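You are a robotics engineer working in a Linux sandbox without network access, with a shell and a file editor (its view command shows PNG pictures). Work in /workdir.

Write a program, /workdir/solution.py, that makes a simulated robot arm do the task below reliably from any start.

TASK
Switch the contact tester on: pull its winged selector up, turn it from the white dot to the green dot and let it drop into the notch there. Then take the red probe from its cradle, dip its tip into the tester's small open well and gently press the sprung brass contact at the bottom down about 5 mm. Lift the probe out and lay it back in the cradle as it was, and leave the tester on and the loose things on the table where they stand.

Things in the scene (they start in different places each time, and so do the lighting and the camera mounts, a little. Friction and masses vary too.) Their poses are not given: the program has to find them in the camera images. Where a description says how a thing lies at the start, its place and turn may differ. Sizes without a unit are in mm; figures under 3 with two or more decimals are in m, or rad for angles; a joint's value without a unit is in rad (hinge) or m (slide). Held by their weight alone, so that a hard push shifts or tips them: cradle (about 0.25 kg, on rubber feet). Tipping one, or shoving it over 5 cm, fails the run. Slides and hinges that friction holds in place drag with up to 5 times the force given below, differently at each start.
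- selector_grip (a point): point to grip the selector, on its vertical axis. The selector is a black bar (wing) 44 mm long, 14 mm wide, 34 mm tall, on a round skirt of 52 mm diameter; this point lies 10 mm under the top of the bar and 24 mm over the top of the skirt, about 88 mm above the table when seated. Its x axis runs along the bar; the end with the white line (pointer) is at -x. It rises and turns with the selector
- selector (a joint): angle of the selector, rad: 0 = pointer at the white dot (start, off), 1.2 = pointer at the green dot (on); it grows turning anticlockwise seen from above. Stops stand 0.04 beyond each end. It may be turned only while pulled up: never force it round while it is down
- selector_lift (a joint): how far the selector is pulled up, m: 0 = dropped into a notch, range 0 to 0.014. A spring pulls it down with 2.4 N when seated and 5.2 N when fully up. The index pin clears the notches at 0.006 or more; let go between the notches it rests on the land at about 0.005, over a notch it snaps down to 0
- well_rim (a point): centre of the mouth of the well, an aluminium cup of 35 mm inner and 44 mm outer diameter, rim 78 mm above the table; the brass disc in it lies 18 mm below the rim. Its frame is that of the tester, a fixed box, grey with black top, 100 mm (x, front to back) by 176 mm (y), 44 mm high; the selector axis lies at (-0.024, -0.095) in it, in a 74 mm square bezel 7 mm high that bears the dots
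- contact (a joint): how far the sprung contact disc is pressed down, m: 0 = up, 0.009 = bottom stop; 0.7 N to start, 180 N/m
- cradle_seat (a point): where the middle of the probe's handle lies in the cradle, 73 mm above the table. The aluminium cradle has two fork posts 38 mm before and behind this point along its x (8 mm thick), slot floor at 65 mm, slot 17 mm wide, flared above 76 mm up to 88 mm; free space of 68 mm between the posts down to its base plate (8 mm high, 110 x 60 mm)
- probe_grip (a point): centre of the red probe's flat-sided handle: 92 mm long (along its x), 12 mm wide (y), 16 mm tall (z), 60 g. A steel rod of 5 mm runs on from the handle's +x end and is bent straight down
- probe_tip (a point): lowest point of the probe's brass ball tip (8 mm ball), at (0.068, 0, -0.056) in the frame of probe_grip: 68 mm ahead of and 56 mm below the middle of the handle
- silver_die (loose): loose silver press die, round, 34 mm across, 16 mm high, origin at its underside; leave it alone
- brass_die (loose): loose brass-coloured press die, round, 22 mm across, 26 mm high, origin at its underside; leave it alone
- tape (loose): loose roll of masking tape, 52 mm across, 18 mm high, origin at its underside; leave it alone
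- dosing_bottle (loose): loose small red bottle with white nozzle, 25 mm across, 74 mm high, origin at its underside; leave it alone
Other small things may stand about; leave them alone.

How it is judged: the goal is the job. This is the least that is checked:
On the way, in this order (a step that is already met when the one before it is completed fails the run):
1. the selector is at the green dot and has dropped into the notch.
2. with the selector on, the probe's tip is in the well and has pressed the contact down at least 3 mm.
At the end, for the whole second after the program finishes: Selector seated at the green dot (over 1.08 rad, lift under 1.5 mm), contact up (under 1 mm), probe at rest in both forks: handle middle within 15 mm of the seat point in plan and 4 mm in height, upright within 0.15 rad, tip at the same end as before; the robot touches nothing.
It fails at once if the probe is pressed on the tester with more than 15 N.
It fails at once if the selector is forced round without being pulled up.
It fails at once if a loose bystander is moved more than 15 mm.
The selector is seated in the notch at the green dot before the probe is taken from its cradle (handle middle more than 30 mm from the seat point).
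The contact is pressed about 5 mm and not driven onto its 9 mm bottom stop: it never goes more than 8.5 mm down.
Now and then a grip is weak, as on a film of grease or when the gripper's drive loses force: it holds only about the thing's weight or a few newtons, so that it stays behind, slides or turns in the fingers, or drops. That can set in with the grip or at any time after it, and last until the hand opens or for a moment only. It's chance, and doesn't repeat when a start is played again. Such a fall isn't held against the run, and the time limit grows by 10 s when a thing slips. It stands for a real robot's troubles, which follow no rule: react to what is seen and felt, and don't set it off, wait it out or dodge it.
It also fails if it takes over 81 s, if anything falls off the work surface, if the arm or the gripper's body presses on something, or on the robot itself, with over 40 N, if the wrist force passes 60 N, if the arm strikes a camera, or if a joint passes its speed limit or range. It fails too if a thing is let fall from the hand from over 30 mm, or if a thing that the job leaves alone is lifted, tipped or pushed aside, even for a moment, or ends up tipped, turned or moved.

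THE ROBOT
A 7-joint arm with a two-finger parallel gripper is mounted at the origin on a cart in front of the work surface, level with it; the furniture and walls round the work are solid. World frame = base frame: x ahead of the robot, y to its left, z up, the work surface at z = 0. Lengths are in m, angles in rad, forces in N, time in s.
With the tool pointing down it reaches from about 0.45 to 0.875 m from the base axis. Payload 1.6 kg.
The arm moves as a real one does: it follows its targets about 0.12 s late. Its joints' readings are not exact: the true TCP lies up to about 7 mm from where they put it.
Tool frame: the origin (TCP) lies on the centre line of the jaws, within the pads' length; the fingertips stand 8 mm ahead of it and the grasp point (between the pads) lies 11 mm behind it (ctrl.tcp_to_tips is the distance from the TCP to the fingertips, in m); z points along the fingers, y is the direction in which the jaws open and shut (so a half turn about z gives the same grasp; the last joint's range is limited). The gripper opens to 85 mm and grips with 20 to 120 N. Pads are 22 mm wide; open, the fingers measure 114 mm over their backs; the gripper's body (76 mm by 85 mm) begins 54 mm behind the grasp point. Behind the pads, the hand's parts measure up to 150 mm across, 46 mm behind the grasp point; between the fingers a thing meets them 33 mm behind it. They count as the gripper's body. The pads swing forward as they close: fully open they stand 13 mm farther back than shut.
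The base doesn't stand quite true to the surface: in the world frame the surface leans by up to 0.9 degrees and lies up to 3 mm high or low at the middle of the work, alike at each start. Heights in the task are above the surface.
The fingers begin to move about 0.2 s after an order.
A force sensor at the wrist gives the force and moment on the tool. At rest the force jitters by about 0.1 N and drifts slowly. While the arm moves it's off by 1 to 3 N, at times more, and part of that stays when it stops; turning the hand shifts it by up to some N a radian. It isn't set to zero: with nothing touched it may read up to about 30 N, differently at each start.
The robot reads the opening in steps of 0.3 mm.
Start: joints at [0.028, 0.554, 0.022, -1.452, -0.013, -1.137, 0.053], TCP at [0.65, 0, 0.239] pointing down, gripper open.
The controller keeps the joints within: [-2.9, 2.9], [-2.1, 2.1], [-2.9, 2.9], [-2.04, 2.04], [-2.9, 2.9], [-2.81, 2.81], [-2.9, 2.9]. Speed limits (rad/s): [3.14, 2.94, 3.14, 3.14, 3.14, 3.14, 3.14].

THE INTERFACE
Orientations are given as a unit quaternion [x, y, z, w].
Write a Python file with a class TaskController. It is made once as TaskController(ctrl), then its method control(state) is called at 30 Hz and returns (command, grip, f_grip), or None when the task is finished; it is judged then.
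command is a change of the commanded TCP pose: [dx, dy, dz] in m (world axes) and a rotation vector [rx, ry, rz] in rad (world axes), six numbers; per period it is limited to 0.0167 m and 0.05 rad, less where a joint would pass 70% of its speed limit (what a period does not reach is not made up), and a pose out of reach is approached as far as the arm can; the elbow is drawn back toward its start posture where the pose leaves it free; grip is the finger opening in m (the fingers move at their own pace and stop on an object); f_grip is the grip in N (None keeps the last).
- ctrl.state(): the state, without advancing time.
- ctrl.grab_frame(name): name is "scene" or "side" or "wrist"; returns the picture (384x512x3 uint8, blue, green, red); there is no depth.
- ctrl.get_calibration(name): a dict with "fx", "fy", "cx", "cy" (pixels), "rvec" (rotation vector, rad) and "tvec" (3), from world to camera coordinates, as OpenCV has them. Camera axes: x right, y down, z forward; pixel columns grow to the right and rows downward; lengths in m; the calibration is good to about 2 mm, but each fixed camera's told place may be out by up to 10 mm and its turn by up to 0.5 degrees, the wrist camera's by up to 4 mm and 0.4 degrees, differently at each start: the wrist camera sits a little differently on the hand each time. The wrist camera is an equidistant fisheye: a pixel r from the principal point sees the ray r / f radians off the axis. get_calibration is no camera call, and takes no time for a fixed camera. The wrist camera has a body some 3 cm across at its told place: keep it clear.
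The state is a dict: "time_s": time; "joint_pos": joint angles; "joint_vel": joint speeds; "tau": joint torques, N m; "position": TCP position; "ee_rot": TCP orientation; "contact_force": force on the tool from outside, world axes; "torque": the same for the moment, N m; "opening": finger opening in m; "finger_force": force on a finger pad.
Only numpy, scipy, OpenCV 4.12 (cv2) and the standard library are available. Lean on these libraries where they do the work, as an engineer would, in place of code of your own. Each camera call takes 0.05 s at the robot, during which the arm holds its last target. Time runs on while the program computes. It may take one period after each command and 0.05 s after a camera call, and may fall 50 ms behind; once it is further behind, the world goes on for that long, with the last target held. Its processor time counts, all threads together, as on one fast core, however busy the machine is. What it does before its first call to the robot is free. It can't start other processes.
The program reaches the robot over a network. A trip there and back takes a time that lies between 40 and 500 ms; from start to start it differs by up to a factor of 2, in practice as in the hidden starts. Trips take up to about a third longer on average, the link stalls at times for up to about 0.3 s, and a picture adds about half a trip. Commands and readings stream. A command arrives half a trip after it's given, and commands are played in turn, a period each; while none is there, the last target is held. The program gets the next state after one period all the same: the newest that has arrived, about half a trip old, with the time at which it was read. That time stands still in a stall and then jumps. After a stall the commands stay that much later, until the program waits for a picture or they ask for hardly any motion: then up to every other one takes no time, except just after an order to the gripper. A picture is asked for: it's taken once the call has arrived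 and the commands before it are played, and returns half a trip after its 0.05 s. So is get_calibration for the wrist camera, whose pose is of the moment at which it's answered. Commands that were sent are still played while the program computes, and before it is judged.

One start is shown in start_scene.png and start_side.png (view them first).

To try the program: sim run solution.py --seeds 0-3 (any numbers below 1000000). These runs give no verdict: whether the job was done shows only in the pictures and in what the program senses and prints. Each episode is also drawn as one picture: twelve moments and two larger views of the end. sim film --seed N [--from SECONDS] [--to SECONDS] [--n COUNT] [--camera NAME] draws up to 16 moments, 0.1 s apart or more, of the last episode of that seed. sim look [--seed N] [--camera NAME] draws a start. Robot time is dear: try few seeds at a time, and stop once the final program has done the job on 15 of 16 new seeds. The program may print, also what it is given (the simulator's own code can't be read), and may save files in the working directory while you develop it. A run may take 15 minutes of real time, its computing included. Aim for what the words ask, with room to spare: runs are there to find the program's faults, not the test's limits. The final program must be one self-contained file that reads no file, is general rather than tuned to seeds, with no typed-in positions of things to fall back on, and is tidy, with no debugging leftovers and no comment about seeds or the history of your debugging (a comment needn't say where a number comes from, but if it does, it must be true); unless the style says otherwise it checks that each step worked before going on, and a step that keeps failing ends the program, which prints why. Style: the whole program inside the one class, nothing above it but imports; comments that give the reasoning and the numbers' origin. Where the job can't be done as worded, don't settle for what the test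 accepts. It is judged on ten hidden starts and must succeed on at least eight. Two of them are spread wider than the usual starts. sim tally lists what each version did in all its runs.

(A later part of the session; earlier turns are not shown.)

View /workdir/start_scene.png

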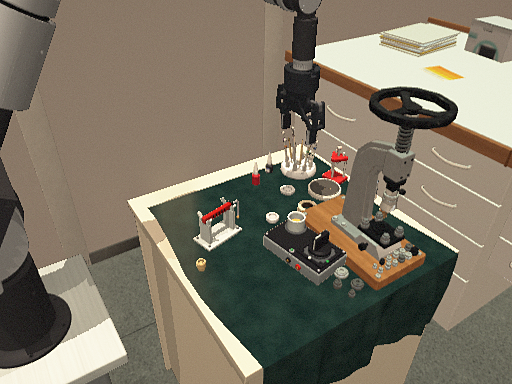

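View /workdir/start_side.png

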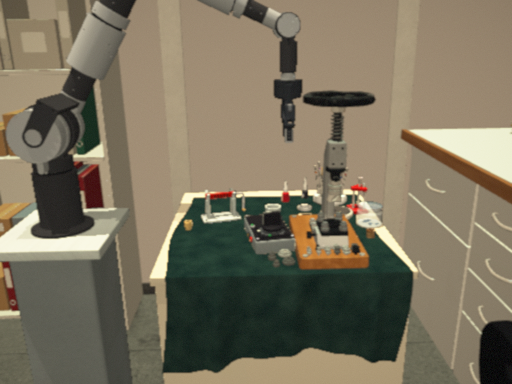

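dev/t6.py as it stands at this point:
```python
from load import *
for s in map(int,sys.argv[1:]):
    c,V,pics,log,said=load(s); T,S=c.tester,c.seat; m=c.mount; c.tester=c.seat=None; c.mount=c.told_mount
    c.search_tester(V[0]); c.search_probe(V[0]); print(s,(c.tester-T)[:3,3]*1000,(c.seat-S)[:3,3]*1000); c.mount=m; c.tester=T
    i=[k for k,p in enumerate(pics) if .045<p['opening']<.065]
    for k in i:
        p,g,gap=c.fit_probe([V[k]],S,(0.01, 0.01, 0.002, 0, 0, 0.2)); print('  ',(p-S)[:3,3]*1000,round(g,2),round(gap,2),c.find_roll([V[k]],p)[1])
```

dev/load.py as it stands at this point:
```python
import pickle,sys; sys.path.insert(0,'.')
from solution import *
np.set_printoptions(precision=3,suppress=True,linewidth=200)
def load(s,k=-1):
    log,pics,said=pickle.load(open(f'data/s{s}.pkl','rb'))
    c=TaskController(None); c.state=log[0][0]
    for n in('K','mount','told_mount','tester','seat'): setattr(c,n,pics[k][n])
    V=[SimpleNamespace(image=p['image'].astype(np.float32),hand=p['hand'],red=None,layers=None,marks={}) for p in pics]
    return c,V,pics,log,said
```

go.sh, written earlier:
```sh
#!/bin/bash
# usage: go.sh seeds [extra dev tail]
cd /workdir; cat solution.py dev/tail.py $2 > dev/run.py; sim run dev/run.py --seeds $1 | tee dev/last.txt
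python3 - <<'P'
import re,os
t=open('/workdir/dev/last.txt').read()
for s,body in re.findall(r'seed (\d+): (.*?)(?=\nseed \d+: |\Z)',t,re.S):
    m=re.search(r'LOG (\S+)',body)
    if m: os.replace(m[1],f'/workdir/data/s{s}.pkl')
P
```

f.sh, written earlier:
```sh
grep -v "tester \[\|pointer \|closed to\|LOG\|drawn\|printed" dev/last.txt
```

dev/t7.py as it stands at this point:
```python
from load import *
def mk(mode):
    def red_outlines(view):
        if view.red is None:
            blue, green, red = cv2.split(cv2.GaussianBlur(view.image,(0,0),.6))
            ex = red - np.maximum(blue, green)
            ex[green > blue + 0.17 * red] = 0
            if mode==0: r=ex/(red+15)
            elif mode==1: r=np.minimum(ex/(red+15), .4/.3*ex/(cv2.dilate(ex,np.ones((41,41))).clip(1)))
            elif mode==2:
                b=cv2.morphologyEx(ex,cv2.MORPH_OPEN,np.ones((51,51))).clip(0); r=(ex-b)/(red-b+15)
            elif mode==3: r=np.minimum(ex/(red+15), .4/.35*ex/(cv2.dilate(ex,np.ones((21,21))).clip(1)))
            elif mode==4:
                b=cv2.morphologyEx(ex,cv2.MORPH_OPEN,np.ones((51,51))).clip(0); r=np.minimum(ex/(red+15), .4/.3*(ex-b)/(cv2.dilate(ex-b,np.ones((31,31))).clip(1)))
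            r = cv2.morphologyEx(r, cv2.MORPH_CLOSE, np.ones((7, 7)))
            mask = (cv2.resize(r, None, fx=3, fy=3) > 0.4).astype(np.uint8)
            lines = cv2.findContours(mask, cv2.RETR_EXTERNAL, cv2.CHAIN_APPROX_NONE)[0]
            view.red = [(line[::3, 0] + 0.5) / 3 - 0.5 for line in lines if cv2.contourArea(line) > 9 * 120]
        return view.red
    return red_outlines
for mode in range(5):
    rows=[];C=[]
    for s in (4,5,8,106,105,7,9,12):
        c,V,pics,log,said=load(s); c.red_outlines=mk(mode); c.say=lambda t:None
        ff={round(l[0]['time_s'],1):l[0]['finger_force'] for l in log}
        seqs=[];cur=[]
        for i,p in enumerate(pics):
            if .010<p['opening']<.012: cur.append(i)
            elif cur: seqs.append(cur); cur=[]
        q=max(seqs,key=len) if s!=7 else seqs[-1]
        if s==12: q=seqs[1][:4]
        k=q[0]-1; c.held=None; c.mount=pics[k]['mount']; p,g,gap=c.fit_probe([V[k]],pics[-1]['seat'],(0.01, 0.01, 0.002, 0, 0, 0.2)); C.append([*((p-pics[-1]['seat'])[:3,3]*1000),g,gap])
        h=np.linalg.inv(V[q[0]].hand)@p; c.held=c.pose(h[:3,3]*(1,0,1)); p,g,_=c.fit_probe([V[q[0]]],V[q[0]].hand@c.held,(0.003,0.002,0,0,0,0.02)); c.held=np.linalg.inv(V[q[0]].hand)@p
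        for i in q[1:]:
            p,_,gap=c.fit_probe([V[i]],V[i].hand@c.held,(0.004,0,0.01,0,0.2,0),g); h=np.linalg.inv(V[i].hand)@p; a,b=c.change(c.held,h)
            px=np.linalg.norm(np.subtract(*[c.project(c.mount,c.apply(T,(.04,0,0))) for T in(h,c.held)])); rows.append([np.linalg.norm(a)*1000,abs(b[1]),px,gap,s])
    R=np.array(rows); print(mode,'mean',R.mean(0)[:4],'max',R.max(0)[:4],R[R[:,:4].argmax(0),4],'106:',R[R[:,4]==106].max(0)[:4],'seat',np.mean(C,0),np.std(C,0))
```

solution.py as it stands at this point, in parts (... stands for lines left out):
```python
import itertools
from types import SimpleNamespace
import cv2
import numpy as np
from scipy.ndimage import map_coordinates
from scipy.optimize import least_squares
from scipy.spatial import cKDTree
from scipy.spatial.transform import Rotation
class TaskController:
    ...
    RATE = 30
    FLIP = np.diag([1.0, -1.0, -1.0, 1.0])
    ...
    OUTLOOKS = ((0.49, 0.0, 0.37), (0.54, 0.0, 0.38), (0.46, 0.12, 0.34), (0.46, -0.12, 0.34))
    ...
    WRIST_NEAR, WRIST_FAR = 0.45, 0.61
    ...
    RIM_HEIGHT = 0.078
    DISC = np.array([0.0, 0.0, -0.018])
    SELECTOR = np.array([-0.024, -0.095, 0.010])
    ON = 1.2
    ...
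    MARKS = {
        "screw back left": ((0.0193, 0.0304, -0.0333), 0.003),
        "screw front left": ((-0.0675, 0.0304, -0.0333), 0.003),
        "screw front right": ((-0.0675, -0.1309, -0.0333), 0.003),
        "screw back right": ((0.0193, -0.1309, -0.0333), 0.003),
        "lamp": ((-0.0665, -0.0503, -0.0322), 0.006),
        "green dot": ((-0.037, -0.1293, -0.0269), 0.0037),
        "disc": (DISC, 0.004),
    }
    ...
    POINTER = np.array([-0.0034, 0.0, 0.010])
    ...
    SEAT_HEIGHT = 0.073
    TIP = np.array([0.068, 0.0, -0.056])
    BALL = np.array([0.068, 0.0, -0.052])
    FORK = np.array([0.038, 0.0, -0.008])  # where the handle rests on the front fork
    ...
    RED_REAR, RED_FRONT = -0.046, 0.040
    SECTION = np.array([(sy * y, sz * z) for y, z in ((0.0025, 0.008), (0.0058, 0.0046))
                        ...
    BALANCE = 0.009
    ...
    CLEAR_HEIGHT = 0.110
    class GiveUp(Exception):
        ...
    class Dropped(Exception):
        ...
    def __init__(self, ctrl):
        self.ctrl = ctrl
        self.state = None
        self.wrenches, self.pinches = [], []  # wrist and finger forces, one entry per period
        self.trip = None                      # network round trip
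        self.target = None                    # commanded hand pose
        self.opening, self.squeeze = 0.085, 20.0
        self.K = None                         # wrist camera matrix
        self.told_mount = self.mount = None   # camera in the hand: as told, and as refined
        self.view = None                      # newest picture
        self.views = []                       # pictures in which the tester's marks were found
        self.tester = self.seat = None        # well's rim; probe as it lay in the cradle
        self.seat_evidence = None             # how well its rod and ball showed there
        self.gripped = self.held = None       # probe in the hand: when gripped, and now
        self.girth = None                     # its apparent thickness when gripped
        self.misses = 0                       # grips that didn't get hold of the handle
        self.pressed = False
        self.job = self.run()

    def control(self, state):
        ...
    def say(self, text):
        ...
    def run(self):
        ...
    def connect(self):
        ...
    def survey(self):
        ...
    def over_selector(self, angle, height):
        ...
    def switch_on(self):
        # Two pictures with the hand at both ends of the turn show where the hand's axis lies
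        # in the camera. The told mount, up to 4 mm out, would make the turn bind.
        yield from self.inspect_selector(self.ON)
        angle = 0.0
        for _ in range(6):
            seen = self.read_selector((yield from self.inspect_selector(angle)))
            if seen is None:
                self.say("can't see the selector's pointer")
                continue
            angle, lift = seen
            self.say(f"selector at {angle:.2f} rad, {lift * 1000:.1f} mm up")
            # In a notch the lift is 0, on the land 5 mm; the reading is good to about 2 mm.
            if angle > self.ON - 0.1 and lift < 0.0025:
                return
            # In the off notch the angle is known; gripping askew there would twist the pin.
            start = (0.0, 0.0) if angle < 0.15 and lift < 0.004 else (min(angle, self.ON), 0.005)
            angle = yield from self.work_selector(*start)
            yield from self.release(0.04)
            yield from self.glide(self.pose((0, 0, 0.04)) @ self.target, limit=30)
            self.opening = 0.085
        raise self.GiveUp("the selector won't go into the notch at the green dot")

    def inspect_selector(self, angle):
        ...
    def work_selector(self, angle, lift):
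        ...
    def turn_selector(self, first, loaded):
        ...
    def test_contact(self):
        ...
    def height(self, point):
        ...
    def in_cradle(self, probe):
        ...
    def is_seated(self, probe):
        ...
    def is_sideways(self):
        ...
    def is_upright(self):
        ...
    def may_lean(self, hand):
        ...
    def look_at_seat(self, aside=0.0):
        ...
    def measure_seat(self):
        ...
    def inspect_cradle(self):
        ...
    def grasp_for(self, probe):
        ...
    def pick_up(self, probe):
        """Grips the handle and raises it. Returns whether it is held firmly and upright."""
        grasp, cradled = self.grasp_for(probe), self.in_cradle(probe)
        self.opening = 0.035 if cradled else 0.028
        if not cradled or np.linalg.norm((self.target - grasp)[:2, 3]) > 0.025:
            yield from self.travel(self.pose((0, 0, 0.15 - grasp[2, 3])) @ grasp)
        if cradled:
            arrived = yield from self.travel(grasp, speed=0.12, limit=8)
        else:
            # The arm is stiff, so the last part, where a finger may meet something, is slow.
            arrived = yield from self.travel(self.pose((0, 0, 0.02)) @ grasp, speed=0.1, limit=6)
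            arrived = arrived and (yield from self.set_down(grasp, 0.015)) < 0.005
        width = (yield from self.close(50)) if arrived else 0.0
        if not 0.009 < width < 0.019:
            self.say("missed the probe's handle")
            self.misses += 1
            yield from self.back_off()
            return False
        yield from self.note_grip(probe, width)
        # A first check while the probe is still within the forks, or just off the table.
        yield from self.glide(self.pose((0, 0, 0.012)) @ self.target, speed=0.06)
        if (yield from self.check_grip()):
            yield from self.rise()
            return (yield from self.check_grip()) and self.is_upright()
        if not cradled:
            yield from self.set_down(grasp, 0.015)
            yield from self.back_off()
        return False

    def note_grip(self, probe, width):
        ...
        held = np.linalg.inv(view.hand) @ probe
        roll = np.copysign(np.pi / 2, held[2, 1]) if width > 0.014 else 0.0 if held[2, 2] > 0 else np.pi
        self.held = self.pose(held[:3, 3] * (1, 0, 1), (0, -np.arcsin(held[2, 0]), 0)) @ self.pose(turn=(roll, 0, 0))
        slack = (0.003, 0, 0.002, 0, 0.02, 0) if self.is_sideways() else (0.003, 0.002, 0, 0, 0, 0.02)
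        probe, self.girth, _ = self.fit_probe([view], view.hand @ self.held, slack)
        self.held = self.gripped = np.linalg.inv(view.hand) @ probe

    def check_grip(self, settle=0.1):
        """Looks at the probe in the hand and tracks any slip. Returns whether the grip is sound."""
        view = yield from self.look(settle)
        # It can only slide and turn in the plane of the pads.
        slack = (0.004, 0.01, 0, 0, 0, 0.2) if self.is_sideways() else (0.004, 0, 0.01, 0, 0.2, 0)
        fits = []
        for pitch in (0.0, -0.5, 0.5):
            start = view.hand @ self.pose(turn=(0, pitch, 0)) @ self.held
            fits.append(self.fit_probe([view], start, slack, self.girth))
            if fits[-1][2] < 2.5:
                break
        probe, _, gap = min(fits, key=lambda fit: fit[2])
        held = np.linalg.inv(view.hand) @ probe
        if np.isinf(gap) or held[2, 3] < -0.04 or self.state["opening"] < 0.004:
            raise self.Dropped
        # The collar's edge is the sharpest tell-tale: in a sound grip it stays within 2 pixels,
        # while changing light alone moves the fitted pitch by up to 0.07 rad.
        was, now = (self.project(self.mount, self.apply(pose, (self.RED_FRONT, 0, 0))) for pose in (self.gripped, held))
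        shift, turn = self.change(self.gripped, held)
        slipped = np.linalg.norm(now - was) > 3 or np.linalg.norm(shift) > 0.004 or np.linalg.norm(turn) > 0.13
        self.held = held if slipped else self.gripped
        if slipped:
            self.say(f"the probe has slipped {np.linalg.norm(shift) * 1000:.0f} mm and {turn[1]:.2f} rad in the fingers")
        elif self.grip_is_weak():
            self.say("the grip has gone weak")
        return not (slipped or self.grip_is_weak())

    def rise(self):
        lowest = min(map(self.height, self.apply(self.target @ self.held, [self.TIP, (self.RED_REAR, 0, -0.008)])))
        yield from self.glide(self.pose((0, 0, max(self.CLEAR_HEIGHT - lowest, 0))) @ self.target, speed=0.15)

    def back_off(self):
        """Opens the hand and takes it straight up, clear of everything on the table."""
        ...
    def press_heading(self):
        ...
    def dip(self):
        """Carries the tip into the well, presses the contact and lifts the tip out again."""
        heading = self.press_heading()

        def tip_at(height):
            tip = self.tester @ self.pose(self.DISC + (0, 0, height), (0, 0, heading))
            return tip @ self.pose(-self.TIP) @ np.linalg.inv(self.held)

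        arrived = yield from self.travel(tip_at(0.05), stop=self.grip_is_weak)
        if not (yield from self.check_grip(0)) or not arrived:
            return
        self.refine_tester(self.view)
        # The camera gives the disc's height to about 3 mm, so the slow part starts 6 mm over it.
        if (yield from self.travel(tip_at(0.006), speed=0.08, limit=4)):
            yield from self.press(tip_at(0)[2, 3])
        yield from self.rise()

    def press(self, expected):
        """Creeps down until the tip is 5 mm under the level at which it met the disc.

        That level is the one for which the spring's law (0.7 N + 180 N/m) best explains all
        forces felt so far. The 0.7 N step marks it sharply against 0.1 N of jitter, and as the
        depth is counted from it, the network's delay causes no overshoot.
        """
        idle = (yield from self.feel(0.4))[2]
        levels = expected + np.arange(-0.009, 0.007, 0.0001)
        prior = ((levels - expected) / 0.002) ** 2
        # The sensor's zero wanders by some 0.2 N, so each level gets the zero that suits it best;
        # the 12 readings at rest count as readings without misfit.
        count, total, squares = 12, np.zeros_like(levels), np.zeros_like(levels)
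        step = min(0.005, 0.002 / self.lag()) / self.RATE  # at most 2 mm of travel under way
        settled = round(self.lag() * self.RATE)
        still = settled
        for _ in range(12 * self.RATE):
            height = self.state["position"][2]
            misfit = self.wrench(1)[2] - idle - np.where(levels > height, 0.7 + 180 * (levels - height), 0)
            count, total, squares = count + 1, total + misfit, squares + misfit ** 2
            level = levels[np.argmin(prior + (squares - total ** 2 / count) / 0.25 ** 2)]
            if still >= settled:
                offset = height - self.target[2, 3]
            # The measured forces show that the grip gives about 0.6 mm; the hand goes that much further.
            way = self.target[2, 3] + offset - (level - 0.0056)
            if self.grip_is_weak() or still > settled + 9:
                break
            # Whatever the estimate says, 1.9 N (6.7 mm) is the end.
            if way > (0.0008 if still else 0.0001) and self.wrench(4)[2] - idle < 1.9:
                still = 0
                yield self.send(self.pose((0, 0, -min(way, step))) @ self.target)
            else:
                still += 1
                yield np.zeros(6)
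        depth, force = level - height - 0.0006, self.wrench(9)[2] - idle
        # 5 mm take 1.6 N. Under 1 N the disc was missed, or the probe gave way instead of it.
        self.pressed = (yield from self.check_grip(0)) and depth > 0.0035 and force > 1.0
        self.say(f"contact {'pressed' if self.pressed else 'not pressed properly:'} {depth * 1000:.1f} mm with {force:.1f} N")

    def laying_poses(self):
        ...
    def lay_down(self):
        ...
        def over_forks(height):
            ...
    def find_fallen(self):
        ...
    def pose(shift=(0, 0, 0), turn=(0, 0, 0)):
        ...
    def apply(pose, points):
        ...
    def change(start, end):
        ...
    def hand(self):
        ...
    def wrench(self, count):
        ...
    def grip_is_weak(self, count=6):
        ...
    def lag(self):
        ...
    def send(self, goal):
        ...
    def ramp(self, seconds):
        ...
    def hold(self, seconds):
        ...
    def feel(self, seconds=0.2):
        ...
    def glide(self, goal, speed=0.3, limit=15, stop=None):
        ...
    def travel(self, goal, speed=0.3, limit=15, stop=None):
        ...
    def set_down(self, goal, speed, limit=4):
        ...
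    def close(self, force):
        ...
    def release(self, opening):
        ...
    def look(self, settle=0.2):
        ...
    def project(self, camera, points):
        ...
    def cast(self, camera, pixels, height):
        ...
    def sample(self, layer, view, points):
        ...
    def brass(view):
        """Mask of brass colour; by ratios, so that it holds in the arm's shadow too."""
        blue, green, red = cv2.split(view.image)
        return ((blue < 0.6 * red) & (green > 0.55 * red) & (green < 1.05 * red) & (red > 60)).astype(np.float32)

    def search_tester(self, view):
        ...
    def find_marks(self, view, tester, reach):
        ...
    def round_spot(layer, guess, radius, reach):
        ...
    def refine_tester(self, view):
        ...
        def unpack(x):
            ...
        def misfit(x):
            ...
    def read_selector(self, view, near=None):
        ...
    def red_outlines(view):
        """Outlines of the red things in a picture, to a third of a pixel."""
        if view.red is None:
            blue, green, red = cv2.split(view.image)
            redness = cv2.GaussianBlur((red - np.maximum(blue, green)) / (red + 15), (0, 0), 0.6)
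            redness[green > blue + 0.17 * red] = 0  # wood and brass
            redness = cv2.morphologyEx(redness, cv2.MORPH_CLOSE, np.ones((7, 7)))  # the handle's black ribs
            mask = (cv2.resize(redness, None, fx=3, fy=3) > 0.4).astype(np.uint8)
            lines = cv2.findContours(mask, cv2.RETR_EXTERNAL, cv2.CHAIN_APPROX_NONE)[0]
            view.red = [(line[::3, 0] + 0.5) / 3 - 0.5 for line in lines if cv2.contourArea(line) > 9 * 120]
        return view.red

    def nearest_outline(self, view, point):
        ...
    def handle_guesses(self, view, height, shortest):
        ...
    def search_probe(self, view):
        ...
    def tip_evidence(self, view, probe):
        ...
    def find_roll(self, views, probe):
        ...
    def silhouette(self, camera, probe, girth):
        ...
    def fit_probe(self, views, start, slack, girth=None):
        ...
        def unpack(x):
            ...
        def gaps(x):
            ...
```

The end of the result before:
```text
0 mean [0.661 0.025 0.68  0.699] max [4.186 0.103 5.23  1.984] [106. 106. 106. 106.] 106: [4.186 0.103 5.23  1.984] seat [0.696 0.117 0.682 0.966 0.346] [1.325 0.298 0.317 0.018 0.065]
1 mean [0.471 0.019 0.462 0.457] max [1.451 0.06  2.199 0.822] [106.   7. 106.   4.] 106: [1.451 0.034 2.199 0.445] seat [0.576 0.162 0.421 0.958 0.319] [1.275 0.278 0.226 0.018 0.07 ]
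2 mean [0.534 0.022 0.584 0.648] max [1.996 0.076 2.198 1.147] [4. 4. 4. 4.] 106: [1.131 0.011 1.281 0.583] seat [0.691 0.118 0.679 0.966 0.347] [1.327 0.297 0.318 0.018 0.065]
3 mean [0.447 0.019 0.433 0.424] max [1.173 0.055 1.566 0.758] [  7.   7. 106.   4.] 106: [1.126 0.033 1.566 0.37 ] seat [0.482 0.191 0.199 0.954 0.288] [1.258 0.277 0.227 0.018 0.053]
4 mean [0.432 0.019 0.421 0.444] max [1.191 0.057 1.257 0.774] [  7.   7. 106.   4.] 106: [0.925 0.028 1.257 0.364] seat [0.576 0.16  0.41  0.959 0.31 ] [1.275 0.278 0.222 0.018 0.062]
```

```bash
cd /workdir; python3 - <<'E'
s=open('solution.py').read()
def rep(a,b):
    global s
    assert s.count(a)==1,(a,s.count(a)); s=s.replace(a,b)
def between(a,b,new):
    global s
    i=s.index(a); j=s.index(b,i); s=s[:i]+new+s[j:]
between("            blue, green, red = cv2.split(view.image)\n            redness","            lines = cv2.findContours(mask",'''            blue, green, red = cv2.split(cv2.GaussianBlur(view.image, (0, 0), 0.6))
            excess = red - np.maximum(blue, green)
            excess[green > blue + 0.17 * red] = 0  # wood and brass
            # A sunlit handle blooms and tints black things round it red. So a pixel must be red
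            # in hue and also, with the broad glow taken off, 0.3 as strongly red as the best
            # nearby; the handle's shaded parts reach about half.
            sharp = excess - cv2.morphologyEx(excess, cv2.MORPH_OPEN, np.ones((51, 51))).clip(0)
            redness = np.minimum(excess / (red + 15) / 0.4, sharp / cv2.dilate(sharp, np.ones((31, 31))).clip(1) / 0.3)
            redness = cv2.morphologyEx(redness, cv2.MORPH_CLOSE, np.ones((7, 7)))  # the handle's black ribs
            mask = (cv2.resize(redness, None, fx=3, fy=3) > 1).astype(np.uint8)
''')
rep('''    def check_grip(self, settle=0.1):
        """Looks at the probe in the hand and tracks any slip. Returns whether the grip is sound."""''','''    def check_grip(self, settle=0.1, lenient=False):
        """Looks at the probe in the hand and tracks any slip. Returns whether the grip is sound.

        If `lenient`, a slip that the dip can allow for passes as long as the pads press firmly.
        """''')
between("        # The collar's edge is the sharpest","    def rise(self)",'''        # The collar's edge is the sharpest tell-tale: in a sound grip it stays within 1.5 pixels,
        # while the fitted pose wanders by up to 1.2 mm and 0.06 rad.
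        was, now = (self.project(self.mount, self.apply(pose, (self.RED_FRONT, 0, 0))) for pose in (self.gripped, held))
        shift, turn = map(np.linalg.norm, self.change(self.gripped, held))
        slipped = np.linalg.norm(now - was) > 3 or shift > 0.004 or turn > 0.13
        if slipped:
            self.say(f"the probe has slipped {shift * 1000:.0f} mm and {turn:.2f} rad in the fingers")
            self.held = held
        if self.grip_is_weak():
            self.say("the grip has gone weak")
            return False
        if slipped and not (lenient and shift < 0.007 and turn < 0.2):
            return False
        self.gripped = self.held
        return True

''')
rep("            return (yield from self.check_grip()) and self.is_upright()","            return (yield from self.check_grip(lenient=True)) and self.is_upright()")
rep("        if not (yield from self.check_grip(0)) or not arrived:","        if not (yield from self.check_grip(0, lenient=True)) or not arrived:")
rep('''        # 5 mm take 1.6 N. Under 1 N the disc was missed, or the probe gave way instead of it.
        self.pressed = (yield from self.check_grip(0)) and depth > 0.0035 and force > 1.0
''','''        # 5 mm take 1.6 N, and under 1 N the disc was missed. If the probe gave way in the fingers,
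        # the hand's travel proves nothing and the force alone must show 4 mm.
        sound = yield from self.check_grip(0)
        self.pressed = depth > 0.0035 and force > (1.0 if sound else 1.45)
''')
rep("# probe in the hand: when gripped, and now","# probe in the hand: at the last sound check, and now")
open('solution.py','w').write(s)
E
python3 dev/t6.py 0 3 4 5 8 14 18 105 106 | grep -v '^ '; sim run solution.py --seeds 106,200-204 | grep -v "drawn\|printed"
```

```text
0 [-4.005  0.352 -0.319] [-3.632 -0.156  1.223]
3 [-1.505  0.302 -2.73 ] [-2.321  0.58  -1.109]
4 [-1.259  0.632 -1.392] [-0.089  1.25   0.953]
5 [ 1.4   -1.783 -2.503] [ 2.278 -1.96   0.056]
8 [-1.137  0.005 -1.895] [-4.04   1.182 -0.709]
14 [-3.508 -0.851 -0.934] [-1.06  -0.968 -0.614]
18 [-3.732 -1.403 -0.016] [-1.168 -1.705 -0.881]
105 [-0.983 -3.134 -0.547] [ 0.285 -3.304 -0.538]
106 [-1.351  0.286 -1.684] [ 0.623  0.203 -3.527]
seed 106: ran (40.19 s, 0.07 s of it while the program computed)
  peaks (forces smoothed over 0.04 s; joint_speed as a share of its limit): {'wrist_N': 18.4, 'joint_speed': 0.5}
      6.6 s  selector at 0.04 rad, -1.0 mm up
     14.7 s  selector at 1.18 rad, 0.5 mm up
     29.2 s  the probe has slipped 4 mm and 0.02 rad in the fingers
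     29.2 s  contact pressed 4.9 mm with 1.6 N
     36.2 s  move ended by a force of 8 N
     38.8 s  done: tester on, contact pressed, probe back in its cradle
seed 200: ran (42.25 s, 0.17 s of it while the program computed)
  peaks (forces smoothed over 0.04 s; joint_speed as a share of its limit): {'wrist_N': 7.2, 'joint_speed': 0.33}
      8.1 s  selector at 0.02 rad, -1.5 mm up
     16.9 s  selector at 1.20 rad, -1.0 mm up
     32.2 s  contact pressed 4.8 mm with 1.4 N
     40.8 s  done: tester on, contact pressed, probe back in its cradle
seed 201: ran (40.64 s, 0.08 s of it while the program computed)
  peaks (forces smoothed over 0.04 s; joint_speed as a share of its limit): {'wrist_N': 9.49, 'joint_speed': 0.32}
      7.3 s  selector at 0.04 rad, -2.5 mm up
     15.6 s  selector at 1.24 rad, -0.5 mm up
     30.6 s  contact pressed 5.2 mm with 1.7 N
     39.3 s  done: tester on, contact pressed, probe back in its cradle
seed 202: ran (38.51 s, 0.07 s of it while the program computed)
  peaks (forces smoothed over 0.04 s; joint_speed as a share of its limit): {'wrist_N': 7.37, 'joint_speed': 0.33}
      7.1 s  selector at 0.02 rad, -0.5 mm up
     15.3 s  selector at 1.20 rad, 1.0 mm up
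     28.9 s  contact pressed 5.0 mm with 1.4 N
     37.1 s  done: tester on, contact pressed, probe back in its cradle
seed 203: ran (41.38 s, 0.07 s of it while the program computed)
  peaks (forces smoothed over 0.04 s; joint_speed as a share of its limit): {'wrist_N': 7.06, 'joint_speed': 0.33}
      7.7 s  selector at 0.02 rad, -0.5 mm up
     16.1 s  selector at 1.20 rad, 0.0 mm up
     31.5 s  contact pressed 5.2 mm with 1.6 N
     40.0 s  done: tester on, contact pressed, probe back in its cradle
seed 204: ran (39.23 s, 0.13 s of it while the program computed)
  peaks (forces smoothed over 0.04 s; joint_speed as a share of its limit): {'wrist_N': 7.41, 'joint_speed': 0.35}
      7.7 s  selector at 0.04 rad, -1.0 mm up
     16.2 s  selector at 1.20 rad, -0.5 mm up
     30.1 s  contact pressed 5.0 mm with 1.5 N
     37.9 s  done: tester on, contact pressed, probe back in its cradle
6 run
```

```bash
cd /workdir; python3 - <<'E'
s=open('solution.py').read()
a='''        if slipped:
            self.say(f"the probe has slipped {shift * 1000:.0f} mm and {turn:.2f} rad in the fingers")
            self.held = held
'''
assert a in s
s=s.replace(a,'''        self.held = held if slipped else self.gripped
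        if slipped:
            self.say(f"the probe has slipped {shift * 1000:.0f} mm and {turn:.2f} rad in the fingers")
''')
open('solution.py','w').write(s)
E
./go.sh 106 dev/short.py >/dev/null; sh f.sh | tail -16; cat > dev/z.py <<'E'
from load import *
out=[]
c,V,pics,log,said=load(106)
for i in (6,8,9,10,11):
    v=V[i]; im=cv2.resize(pics[i]['image'],None,fx=5,fy=5,interpolation=cv2.INTER_CUBIC)
    for l in c.red_outlines(v):
        for p in l: cv2.circle(im,tuple(((p+.5)*5).astype(int)),1,(0,255,0))
    out.append(im[400:1850,900:1300])
cv2.imwrite('m.png',np.hstack(out)); print(pics[10]['image'][200:226:2,218],pics[6]['image'][200:226:2,218])
E
python3 dev/z.py
```

View /workdir/m.png

```text
     18.0 s     . fit  [-0.7 -0.3  1.1] [ 0.  0. -0.] g 0.97 gap 0.29
     20.8 s     . fit hand [-0.6  0.3 -0. ] [ 0.   -0.   -0.01] g 1.02 gap 0.36
     21.4 s     . fit hand [-0.2  0.  -0.2] [-0.  0.  0.] g 1.02 gap 0.32
     22.6 s     . fit hand [ 0.3  0.  -0.6] [ 0.   -0.02  0.  ] g 1.02 gap 0.36
     24.5 s     . fit hand [0.8 0.  0.6] [-0.   -0.01  0.  ] g 1.02 gap 0.33
     29.2 s     . fit hand [2.6 0.  2.5] [ 0.   -0.02  0.  ] g 1.02 gap 2.17
     29.2 s  the probe has slipped 4 mm and 0.02 rad in the fingers
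     29.2 s  contact pressed 4.9 mm with 1.6 N
     29.2 s     . end -5.6 r 0.434
     32.6 s     . fit hand [-1.   0.  -1.3] [-0.   -0.03  0.  ] g 1.02 gap 0.39
     36.6 s     . short -0.1
     38.8 s     . fit  [ 0.9 -0.2  0.5] [-0.   -0.    0.01] g 0.97 gap 0.29
     38.8 s     . roll [-0.   -0.02 -0.21] ev 3.00 2.92
     38.8 s     . fit  [ 0.1 -0.   0.2] [ 0.  0. -0.] g 0.97 gap 0.29
     38.8 s  done: tester on, contact pressed, probe back in its cradle
1 run
[[ 78  79 131]
 [ 78  78 138]
 [ 83  84 148]
 [ 78  79 152]
 [ 76  75 152]
 [ 77  74 158]
 [ 74  75 158]
 [ 67  69 210]
 [ 50  56 251]
 [ 55  64 250]
 [ 59  64 251]
 [ 52  55 252]
 [ 41  50 255]] [[ 98 102 129]
 [102 107 133]
 [103 109 142]
 [101 108 145]
 [107 112 151]
 [101 105 147]
 [104 108 151]
 [ 97 101 179]
 [ 88  94 228]
 [ 87  95 231]
 [ 81  90 254]
 [ 80  86 254]
 [ 74  83 254]]
```

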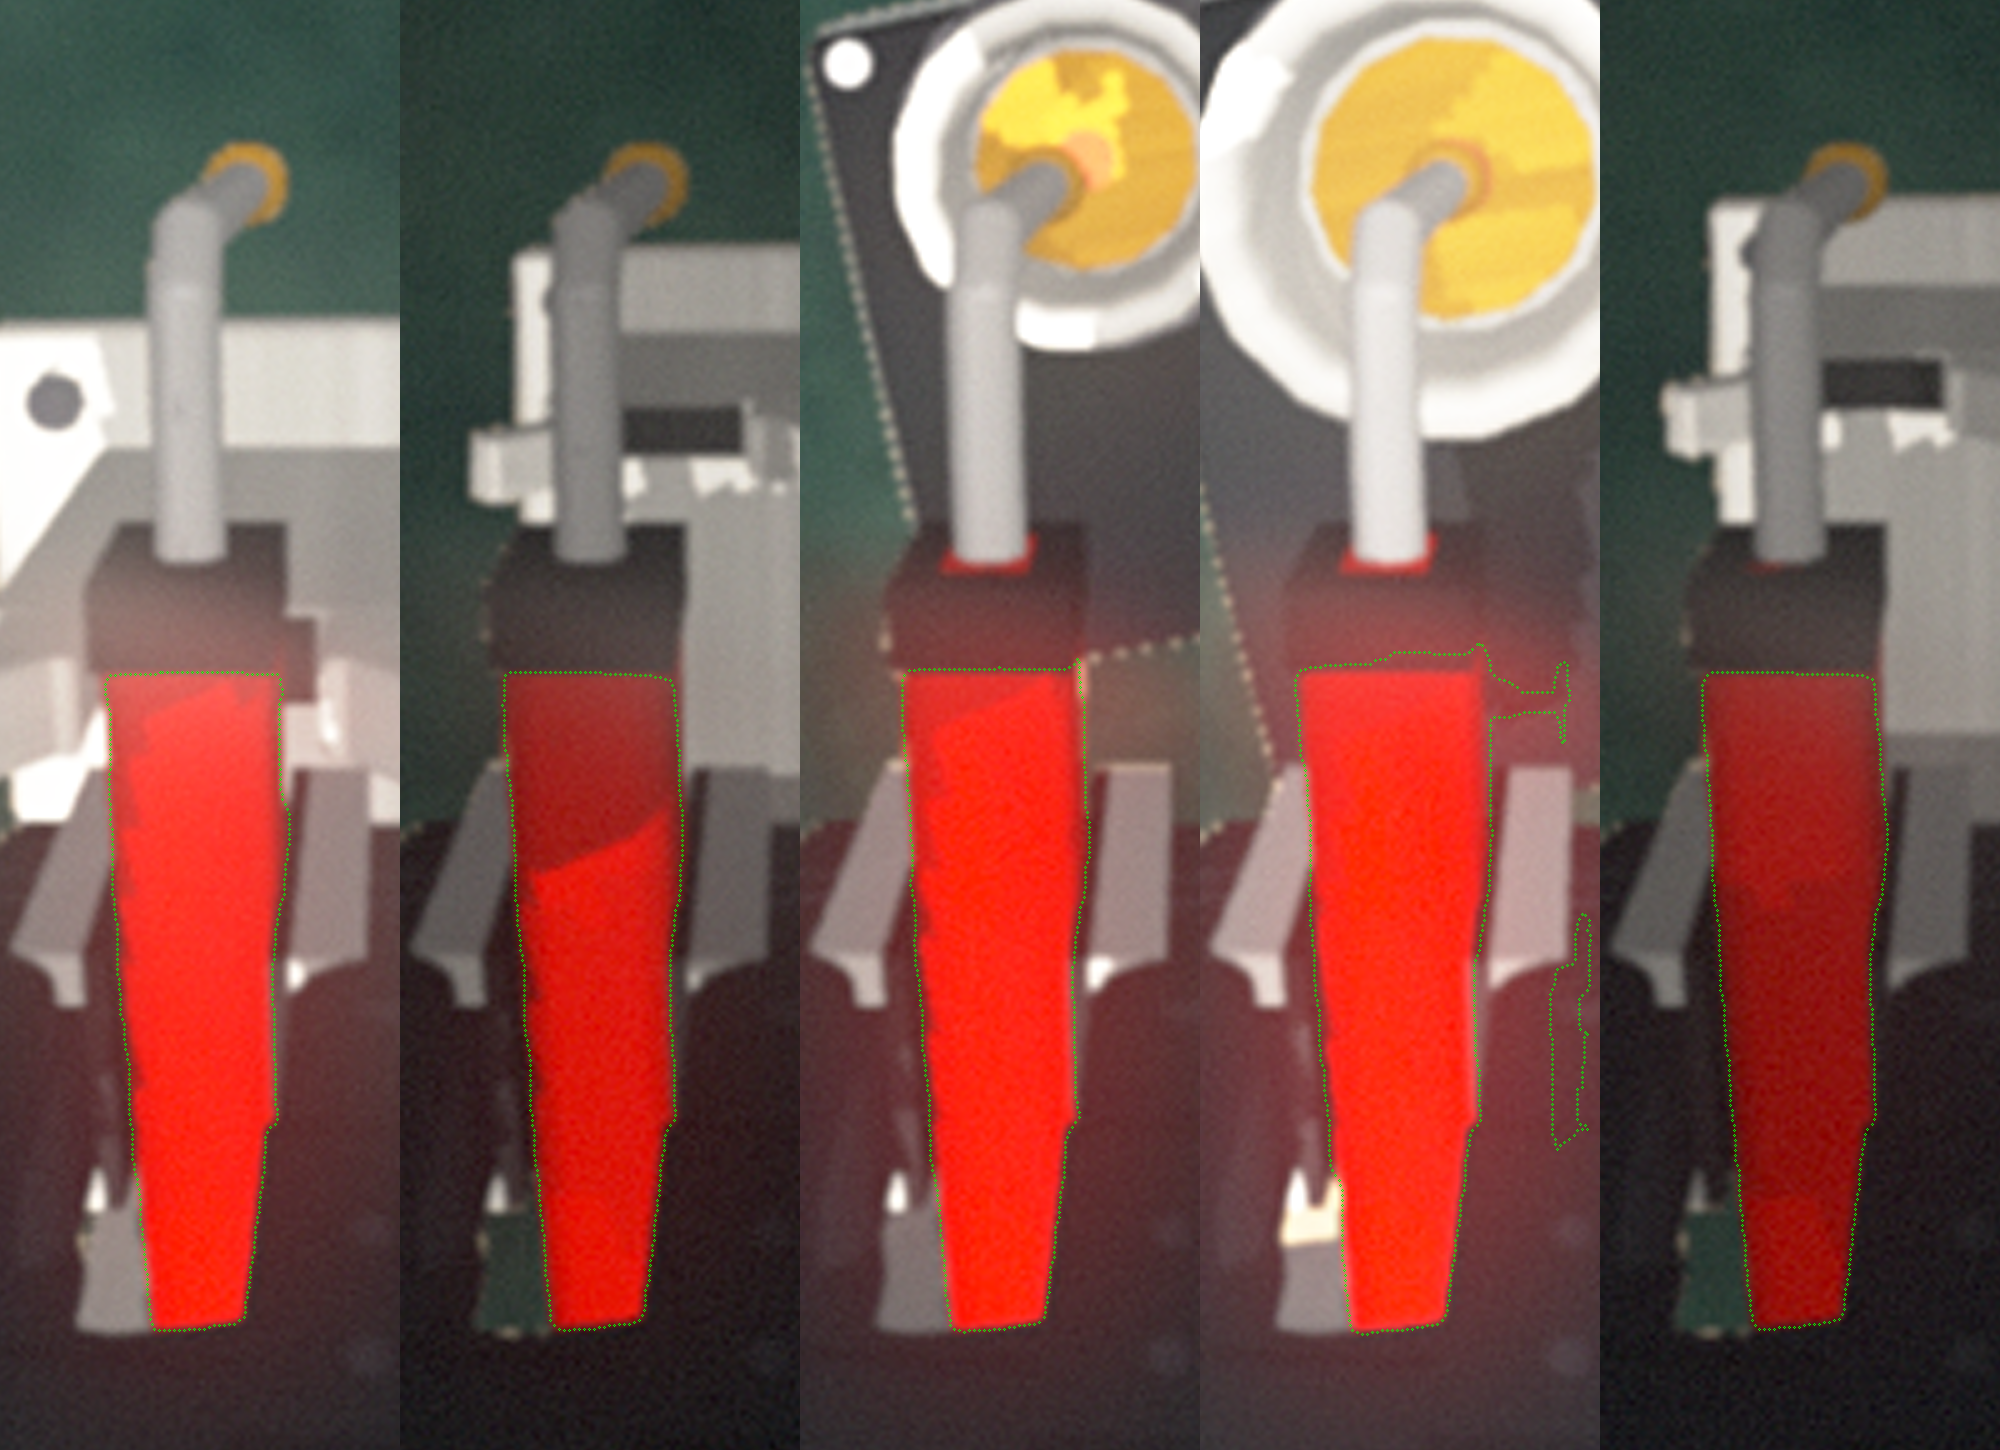

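```bash
cd /workdir; python3 - <<'E'
s=open('dev/t7.py').read()
s=s.replace("            r = cv2.morphologyEx(r,","""            elif mode>=5:
                lo=cv2.erode(ex,np.ones((19,19))).clip(0); hi=cv2.dilate(ex,np.ones((41,41))); r=np.minimum(ex/(red+15), .4/(.3,.35)[mode-5]*(ex-lo)/(hi-lo).clip(1))
            r = cv2.morphologyEx(r,""").replace("range(5)","(4,5,6)")
open('dev/t7.py','w').write(s)
s=open('solution.py').read()
i=s.index("            # A sunlit handle blooms"); j=s.index("            redness = cv2.morphologyEx(redness, cv2.MORPH_CLOSE")
s=s[:i]+'''            # A sunlit handle blooms and tints black things round it red. So a pixel must be red in
            # hue and also rise 0.3 of the way from the glow beside it to the best red nearby; the
            # handle's shaded parts reach about half. This hollows wide things but keeps their outline.
            glow, best = cv2.erode(excess, np.ones((19, 19))).clip(0), cv2.dilate(excess, np.ones((41, 41)))
            redness = np.minimum(excess / (red + 15) / 0.4, (excess - glow) / (best - glow).clip(1) / 0.3)
'''+s[j:]
open('solution.py','w').write(s)
E
python3 dev/t7.py; python3 dev/z.py >/dev/null; python3 dev/t6.py 0 3 4 5 8 14 18 105 106 10 | grep '^ ' | sort -k5 | cut -c1-60 | tail -30
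```

View /workdir/m.png

```text
4 mean [0.478 0.019 0.518 0.491] max [1.856 0.057 3.481 2.265] [106.   7. 106. 106.] 106: [1.856 0.039 3.481 2.265] seat [0.576 0.159 0.396 0.96  0.309] [1.275 0.279 0.221 0.018 0.062]
5 mean [0.507 0.021 0.514 0.458] max [2.192 0.066 2.731 0.816] [106. 106. 106.   4.] 106: [2.192 0.066 2.731 0.79 ] seat [0.576 0.164 0.415 0.958 0.314] [1.275 0.276 0.229 0.019 0.072]
6 mean [0.445 0.017 0.439 0.424] max [1.838 0.053 2.132 0.733] [106.   7. 106.   4.] 106: [1.838 0.048 2.132 0.596] seat [0.49  0.189 0.245 0.948 0.299] [1.254 0.281 0.222 0.021 0.086]
   [0.509 0.422 0.309] 0.99 0.24 2.327833
   [0.415 0.176 0.314] 0.97 0.24 2.8524055
   [1.003 0.158 0.254] 0.99 0.25 2.2825582
   [-0.03   0.1    0.341] 0.97 0.27 2.75
   [0.076 0.084 0.428] 0.97 0.29 2.9032133
   [0.245 0.068 0.564] 0.98 0.33 2.8040426
   [1.409 0.899 1.111] 0.98 0.34 2.8583176
   [0.224 0.057 0.012] 0.98 0.34 3.0
   [0.661 0.134 0.417] 0.98 0.35 2.8888888
   [1.709 0.131 0.695] 0.99 0.35 2.8913784
   [0.473 0.541 0.086] 0.97 0.35 3.0
   [0.225 0.158 0.301] 0.96 0.44 2.8912606
   [-0.067  0.11   0.371] 0.96 0.47 2.945988
   [ 0.151 -0.095  0.681] 0.96 0.34 2.0
   [ 0.966 -0.151  0.672] 0.96 0.39 2.0974612
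   [ 1.671  0.532 -0.151] 0.97 0.33 2.8888888
   [ 1.415  0.107 -0.539] 0.97 0.34 2.978076
   [ 2.106  2.726 -0.091] 0.97 0.37 2.8093362
   [ 0.086  0.016 -0.293] 0.98 0.3 3.0
   [ 0.188 -0.148  0.613] 0.99 0.26 2.8667355
   [-0.064 -0.027  0.34 ] 0.99 0.37 2.857183
   [ 2.997  0.537 -0.162] 1.36 0.46 2.75
   [ 0.826 -0.419  0.49 ] 0.97 0.28 3.0
```

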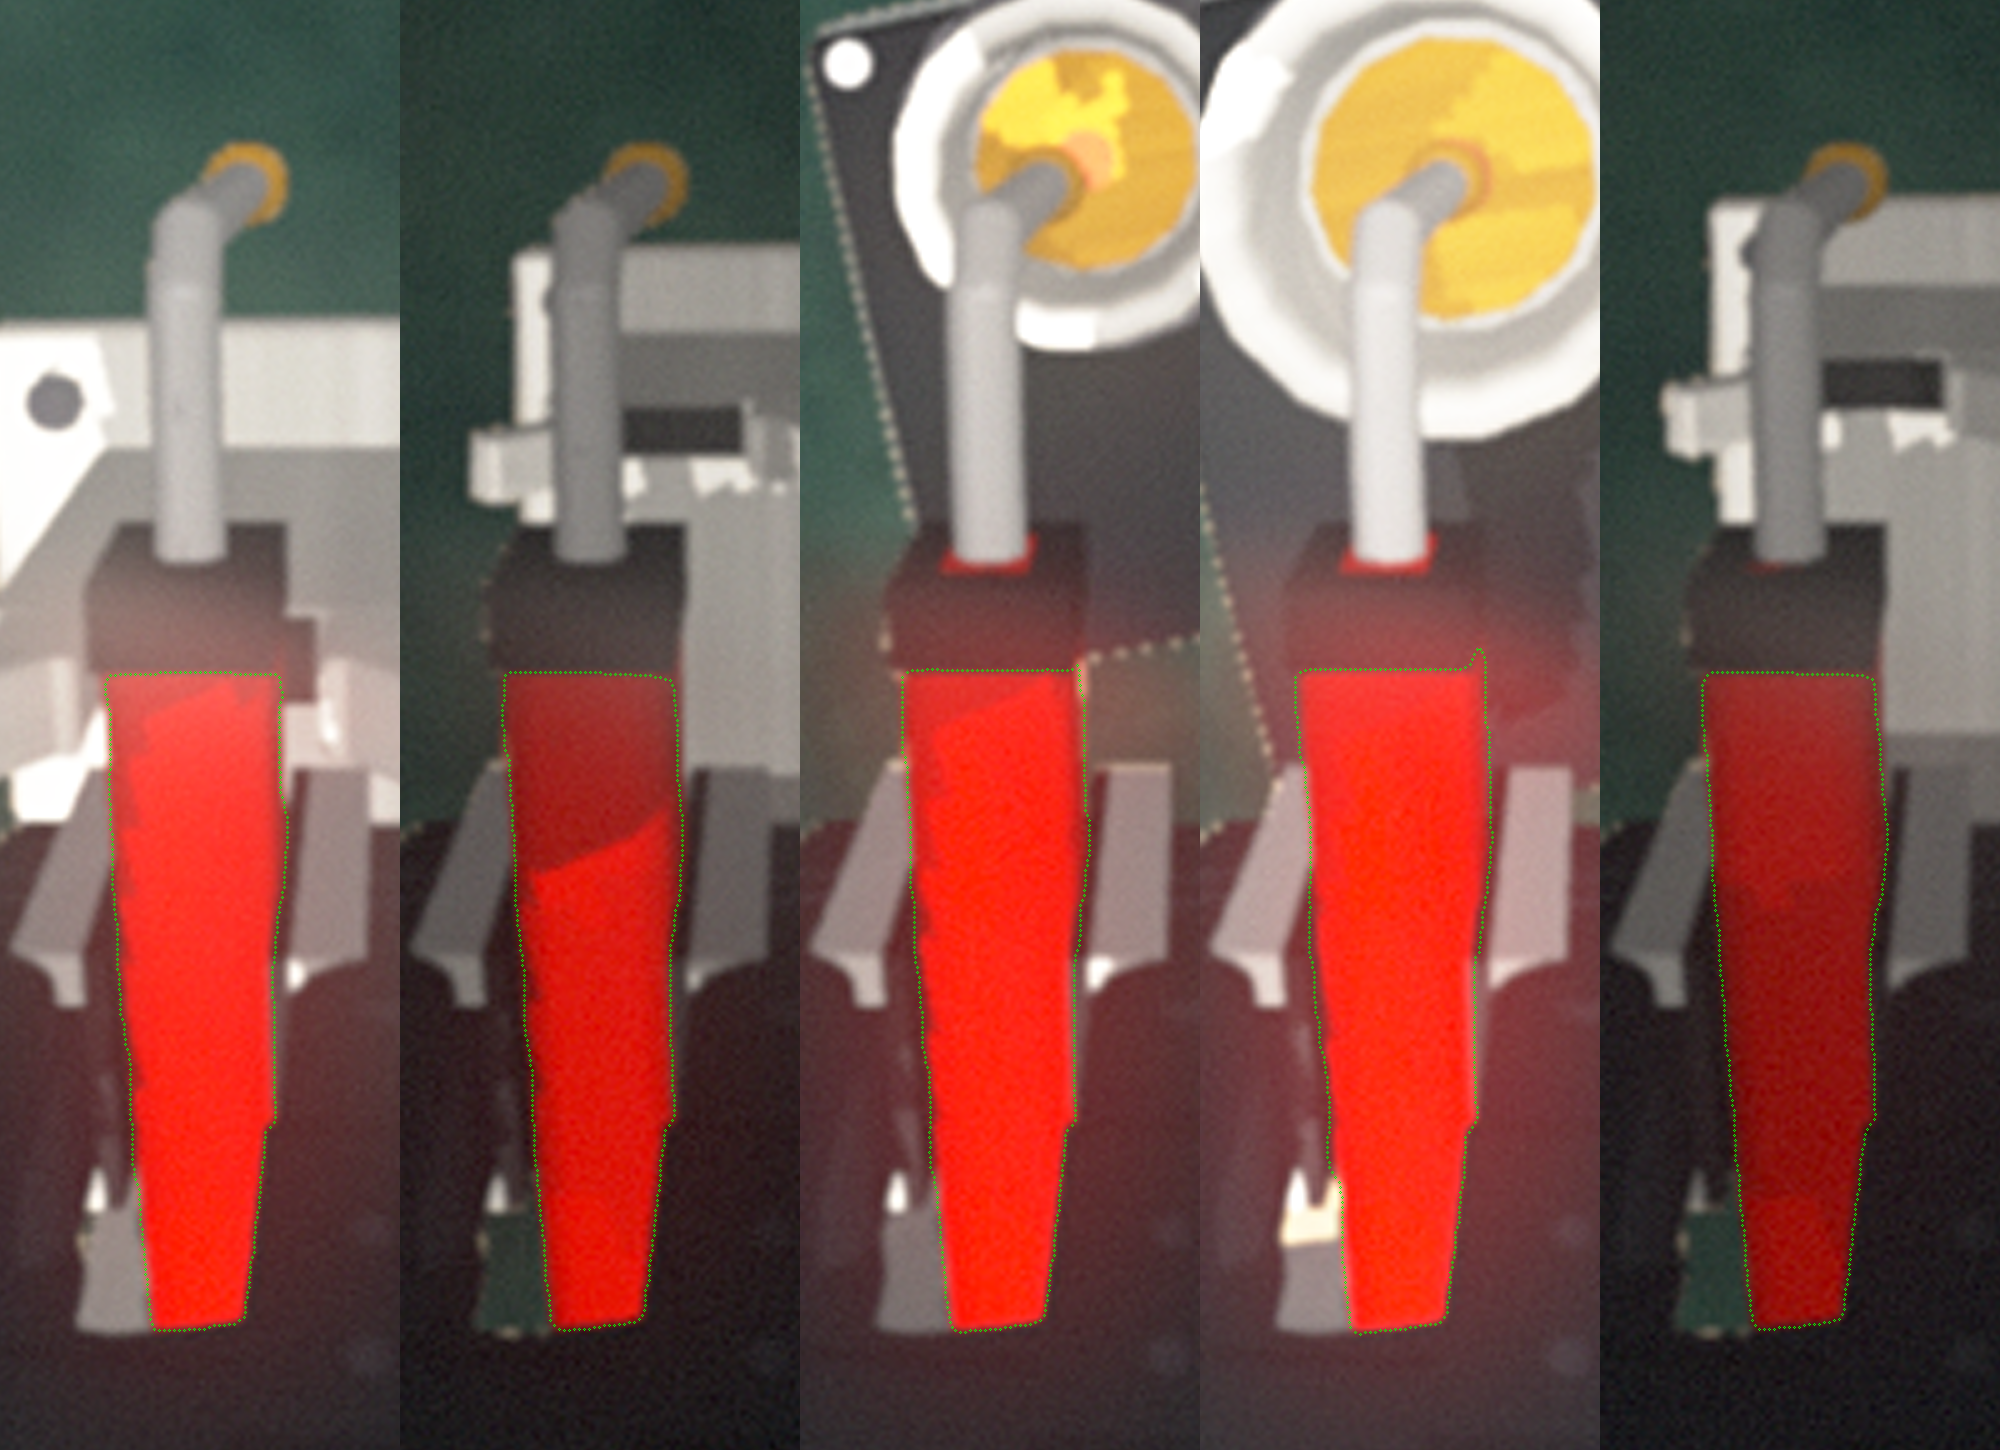

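```bash
cd /workdir; python3 - <<'E'
s=open('solution.py').read()
def rep(a,b):
    global s
    assert s.count(a)==1,(a,s.count(a)); s=s.replace(a,b)
rep('''it stays within 1.5 pixels,
        # while the fitted pose wanders by up to 1.2 mm and 0.06 rad.''','''it stays within 3 pixels,
        # while changing light moves the fitted pose by up to about 2 mm and 0.07 rad.''')
rep("np.linalg.norm(now - was) > 3 or","np.linalg.norm(now - was) > 4 or")
rep("the reading is good to about 2 mm.","the two readings stay well apart.")
rep("        still = settled\n","        still, extra = settled, 0.0\n")
rep('''(level - 0.0056)
            if self.grip_is_weak() or still > settled + 9:
                break
''','''(level - 0.0056 - extra)
            if self.grip_is_weak():
                break
            if still > settled + 9:
                # Under 1.3 N at rest is hardly 3 mm: the grip gave more, so go on once, by 1.5 mm.
                if extra or self.wrench(9)[2] - idle > 1.3:
                    break
                extra, way = 0.0015, way + 0.0015
''')
rep("depth, force = level - height - 0.0006,","depth, force = level - height - 0.0006,")
rep("and under 1 N the disc was missed. If the probe gave way in the fingers,\n        # the hand's travel proves nothing","give or take the sensor's wander. If the probe gave way in the fingers,\n        # the hand's travel proves nothing")
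rep("(1.0 if sound else 1.45)","(1.1 if sound else 1.45)")
open('solution.py','w').write(s)
E
awk 'length>130' solution.py | wc -l; sim run solution.py --seeds 300-307 | grep -v "drawn\|printed"
```

```text
2
seed 300: ran (39.2 s, 0.25 s of it while the program computed)
  peaks (forces smoothed over 0.04 s; joint_speed as a share of its limit): {'wrist_N': 8.21, 'joint_speed': 0.44}
      6.2 s  selector at 0.04 rad, -1.0 mm up
     14.4 s  selector at 1.18 rad, 0.5 mm up
     28.7 s  contact pressed 4.9 mm with 1.5 N
     37.8 s  done: tester on, contact pressed, probe back in its cradle
seed 301: ran (39.24 s, 0.2 s of it while the program computed)
  peaks (forces smoothed over 0.04 s; joint_speed as a share of its limit): {'wrist_N': 7.47, 'joint_speed': 0.43}
      8.0 s  selector at 0.04 rad, -0.5 mm up
     16.6 s  selector at 1.20 rad, 0.0 mm up
     30.9 s  contact pressed 5.4 mm with 1.6 N
     37.9 s  done: tester on, contact pressed, probe back in its cradle
seed 302: ran (40.98 s, 0.25 s of it while the program computed)
  peaks (forces smoothed over 0.04 s; joint_speed as a share of its limit): {'wrist_N': 17.43, 'joint_speed': 0.5}
      6.1 s  selector at 0.02 rad, -0.5 mm up
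     14.1 s  selector at 1.20 rad, -0.5 mm up
     29.1 s  contact pressed 4.8 mm with 1.5 N
     36.0 s  move ended by a force of 5 N
     39.6 s  done: tester on, contact pressed, probe back in its cradle
seed 303: ran (38.48 s, 0.1 s of it while the program computed)
  peaks (forces smoothed over 0.04 s; joint_speed as a share of its limit): {'wrist_N': 7.5, 'joint_speed': 0.4}
      7.2 s  selector at 0.04 rad, -2.0 mm up
     15.6 s  selector at 1.20 rad, 0.5 mm up
     29.4 s  contact pressed 4.9 mm with 1.7 N
     37.1 s  done: tester on, contact pressed, probe back in its cradle
seed 304: ran (37.53 s, 0.07 s of it while the program computed)
  peaks (forces smoothed over 0.04 s; joint_speed as a share of its limit): {'wrist_N': 8.99, 'joint_speed': 0.33}
      6.1 s  selector at 0.06 rad, -1.5 mm up
     14.3 s  selector at 1.18 rad, 0.5 mm up
     28.3 s  contact pressed 4.9 mm with 1.4 N
     36.2 s  done: tester on, contact pressed, probe back in its cradle
seed 305: ran (43.1 s, 0.07 s of it while the program computed)
  peaks (forces smoothed over 0.04 s; joint_speed as a share of its limit): {'wrist_N': 8.21, 'joint_speed': 0.49}
      6.2 s  selector at 0.02 rad, -1.0 mm up
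     14.4 s  selector at 1.20 rad, 0.0 mm up
     31.1 s  contact pressed 5.0 mm with 1.4 N
     41.7 s  done: tester on, contact pressed, probe back in its cradle
seed 306: ran (42.79 s, 0.13 s of it while the program computed)
  peaks (forces smoothed over 0.04 s; joint_speed as a share of its limit): {'wrist_N': 7.26, 'joint_speed': 0.48}
      7.9 s  selector at 0.02 rad, -1.0 mm up
     16.1 s  selector at 1.22 rad, 0.5 mm up
     32.1 s  contact pressed 4.9 mm with 1.5 N
     41.4 s  done: tester on, contact pressed, probe back in its cradle
seed 307: ran (41.84 s, 0.23 s of it while the program computed)
  peaks (forces smoothed over 0.04 s; joint_speed as a share of its limit): {'wrist_N': 7.4, 'joint_speed': 0.33}
      8.0 s  selector at 0.02 rad, -1.0 mm up
     16.4 s  selector at 1.22 rad, -0.5 mm up
     32.1 s  contact pressed 5.5 mm with 1.7 N
     40.5 s  done: tester on, contact pressed, probe back in its cradle
8 run
```

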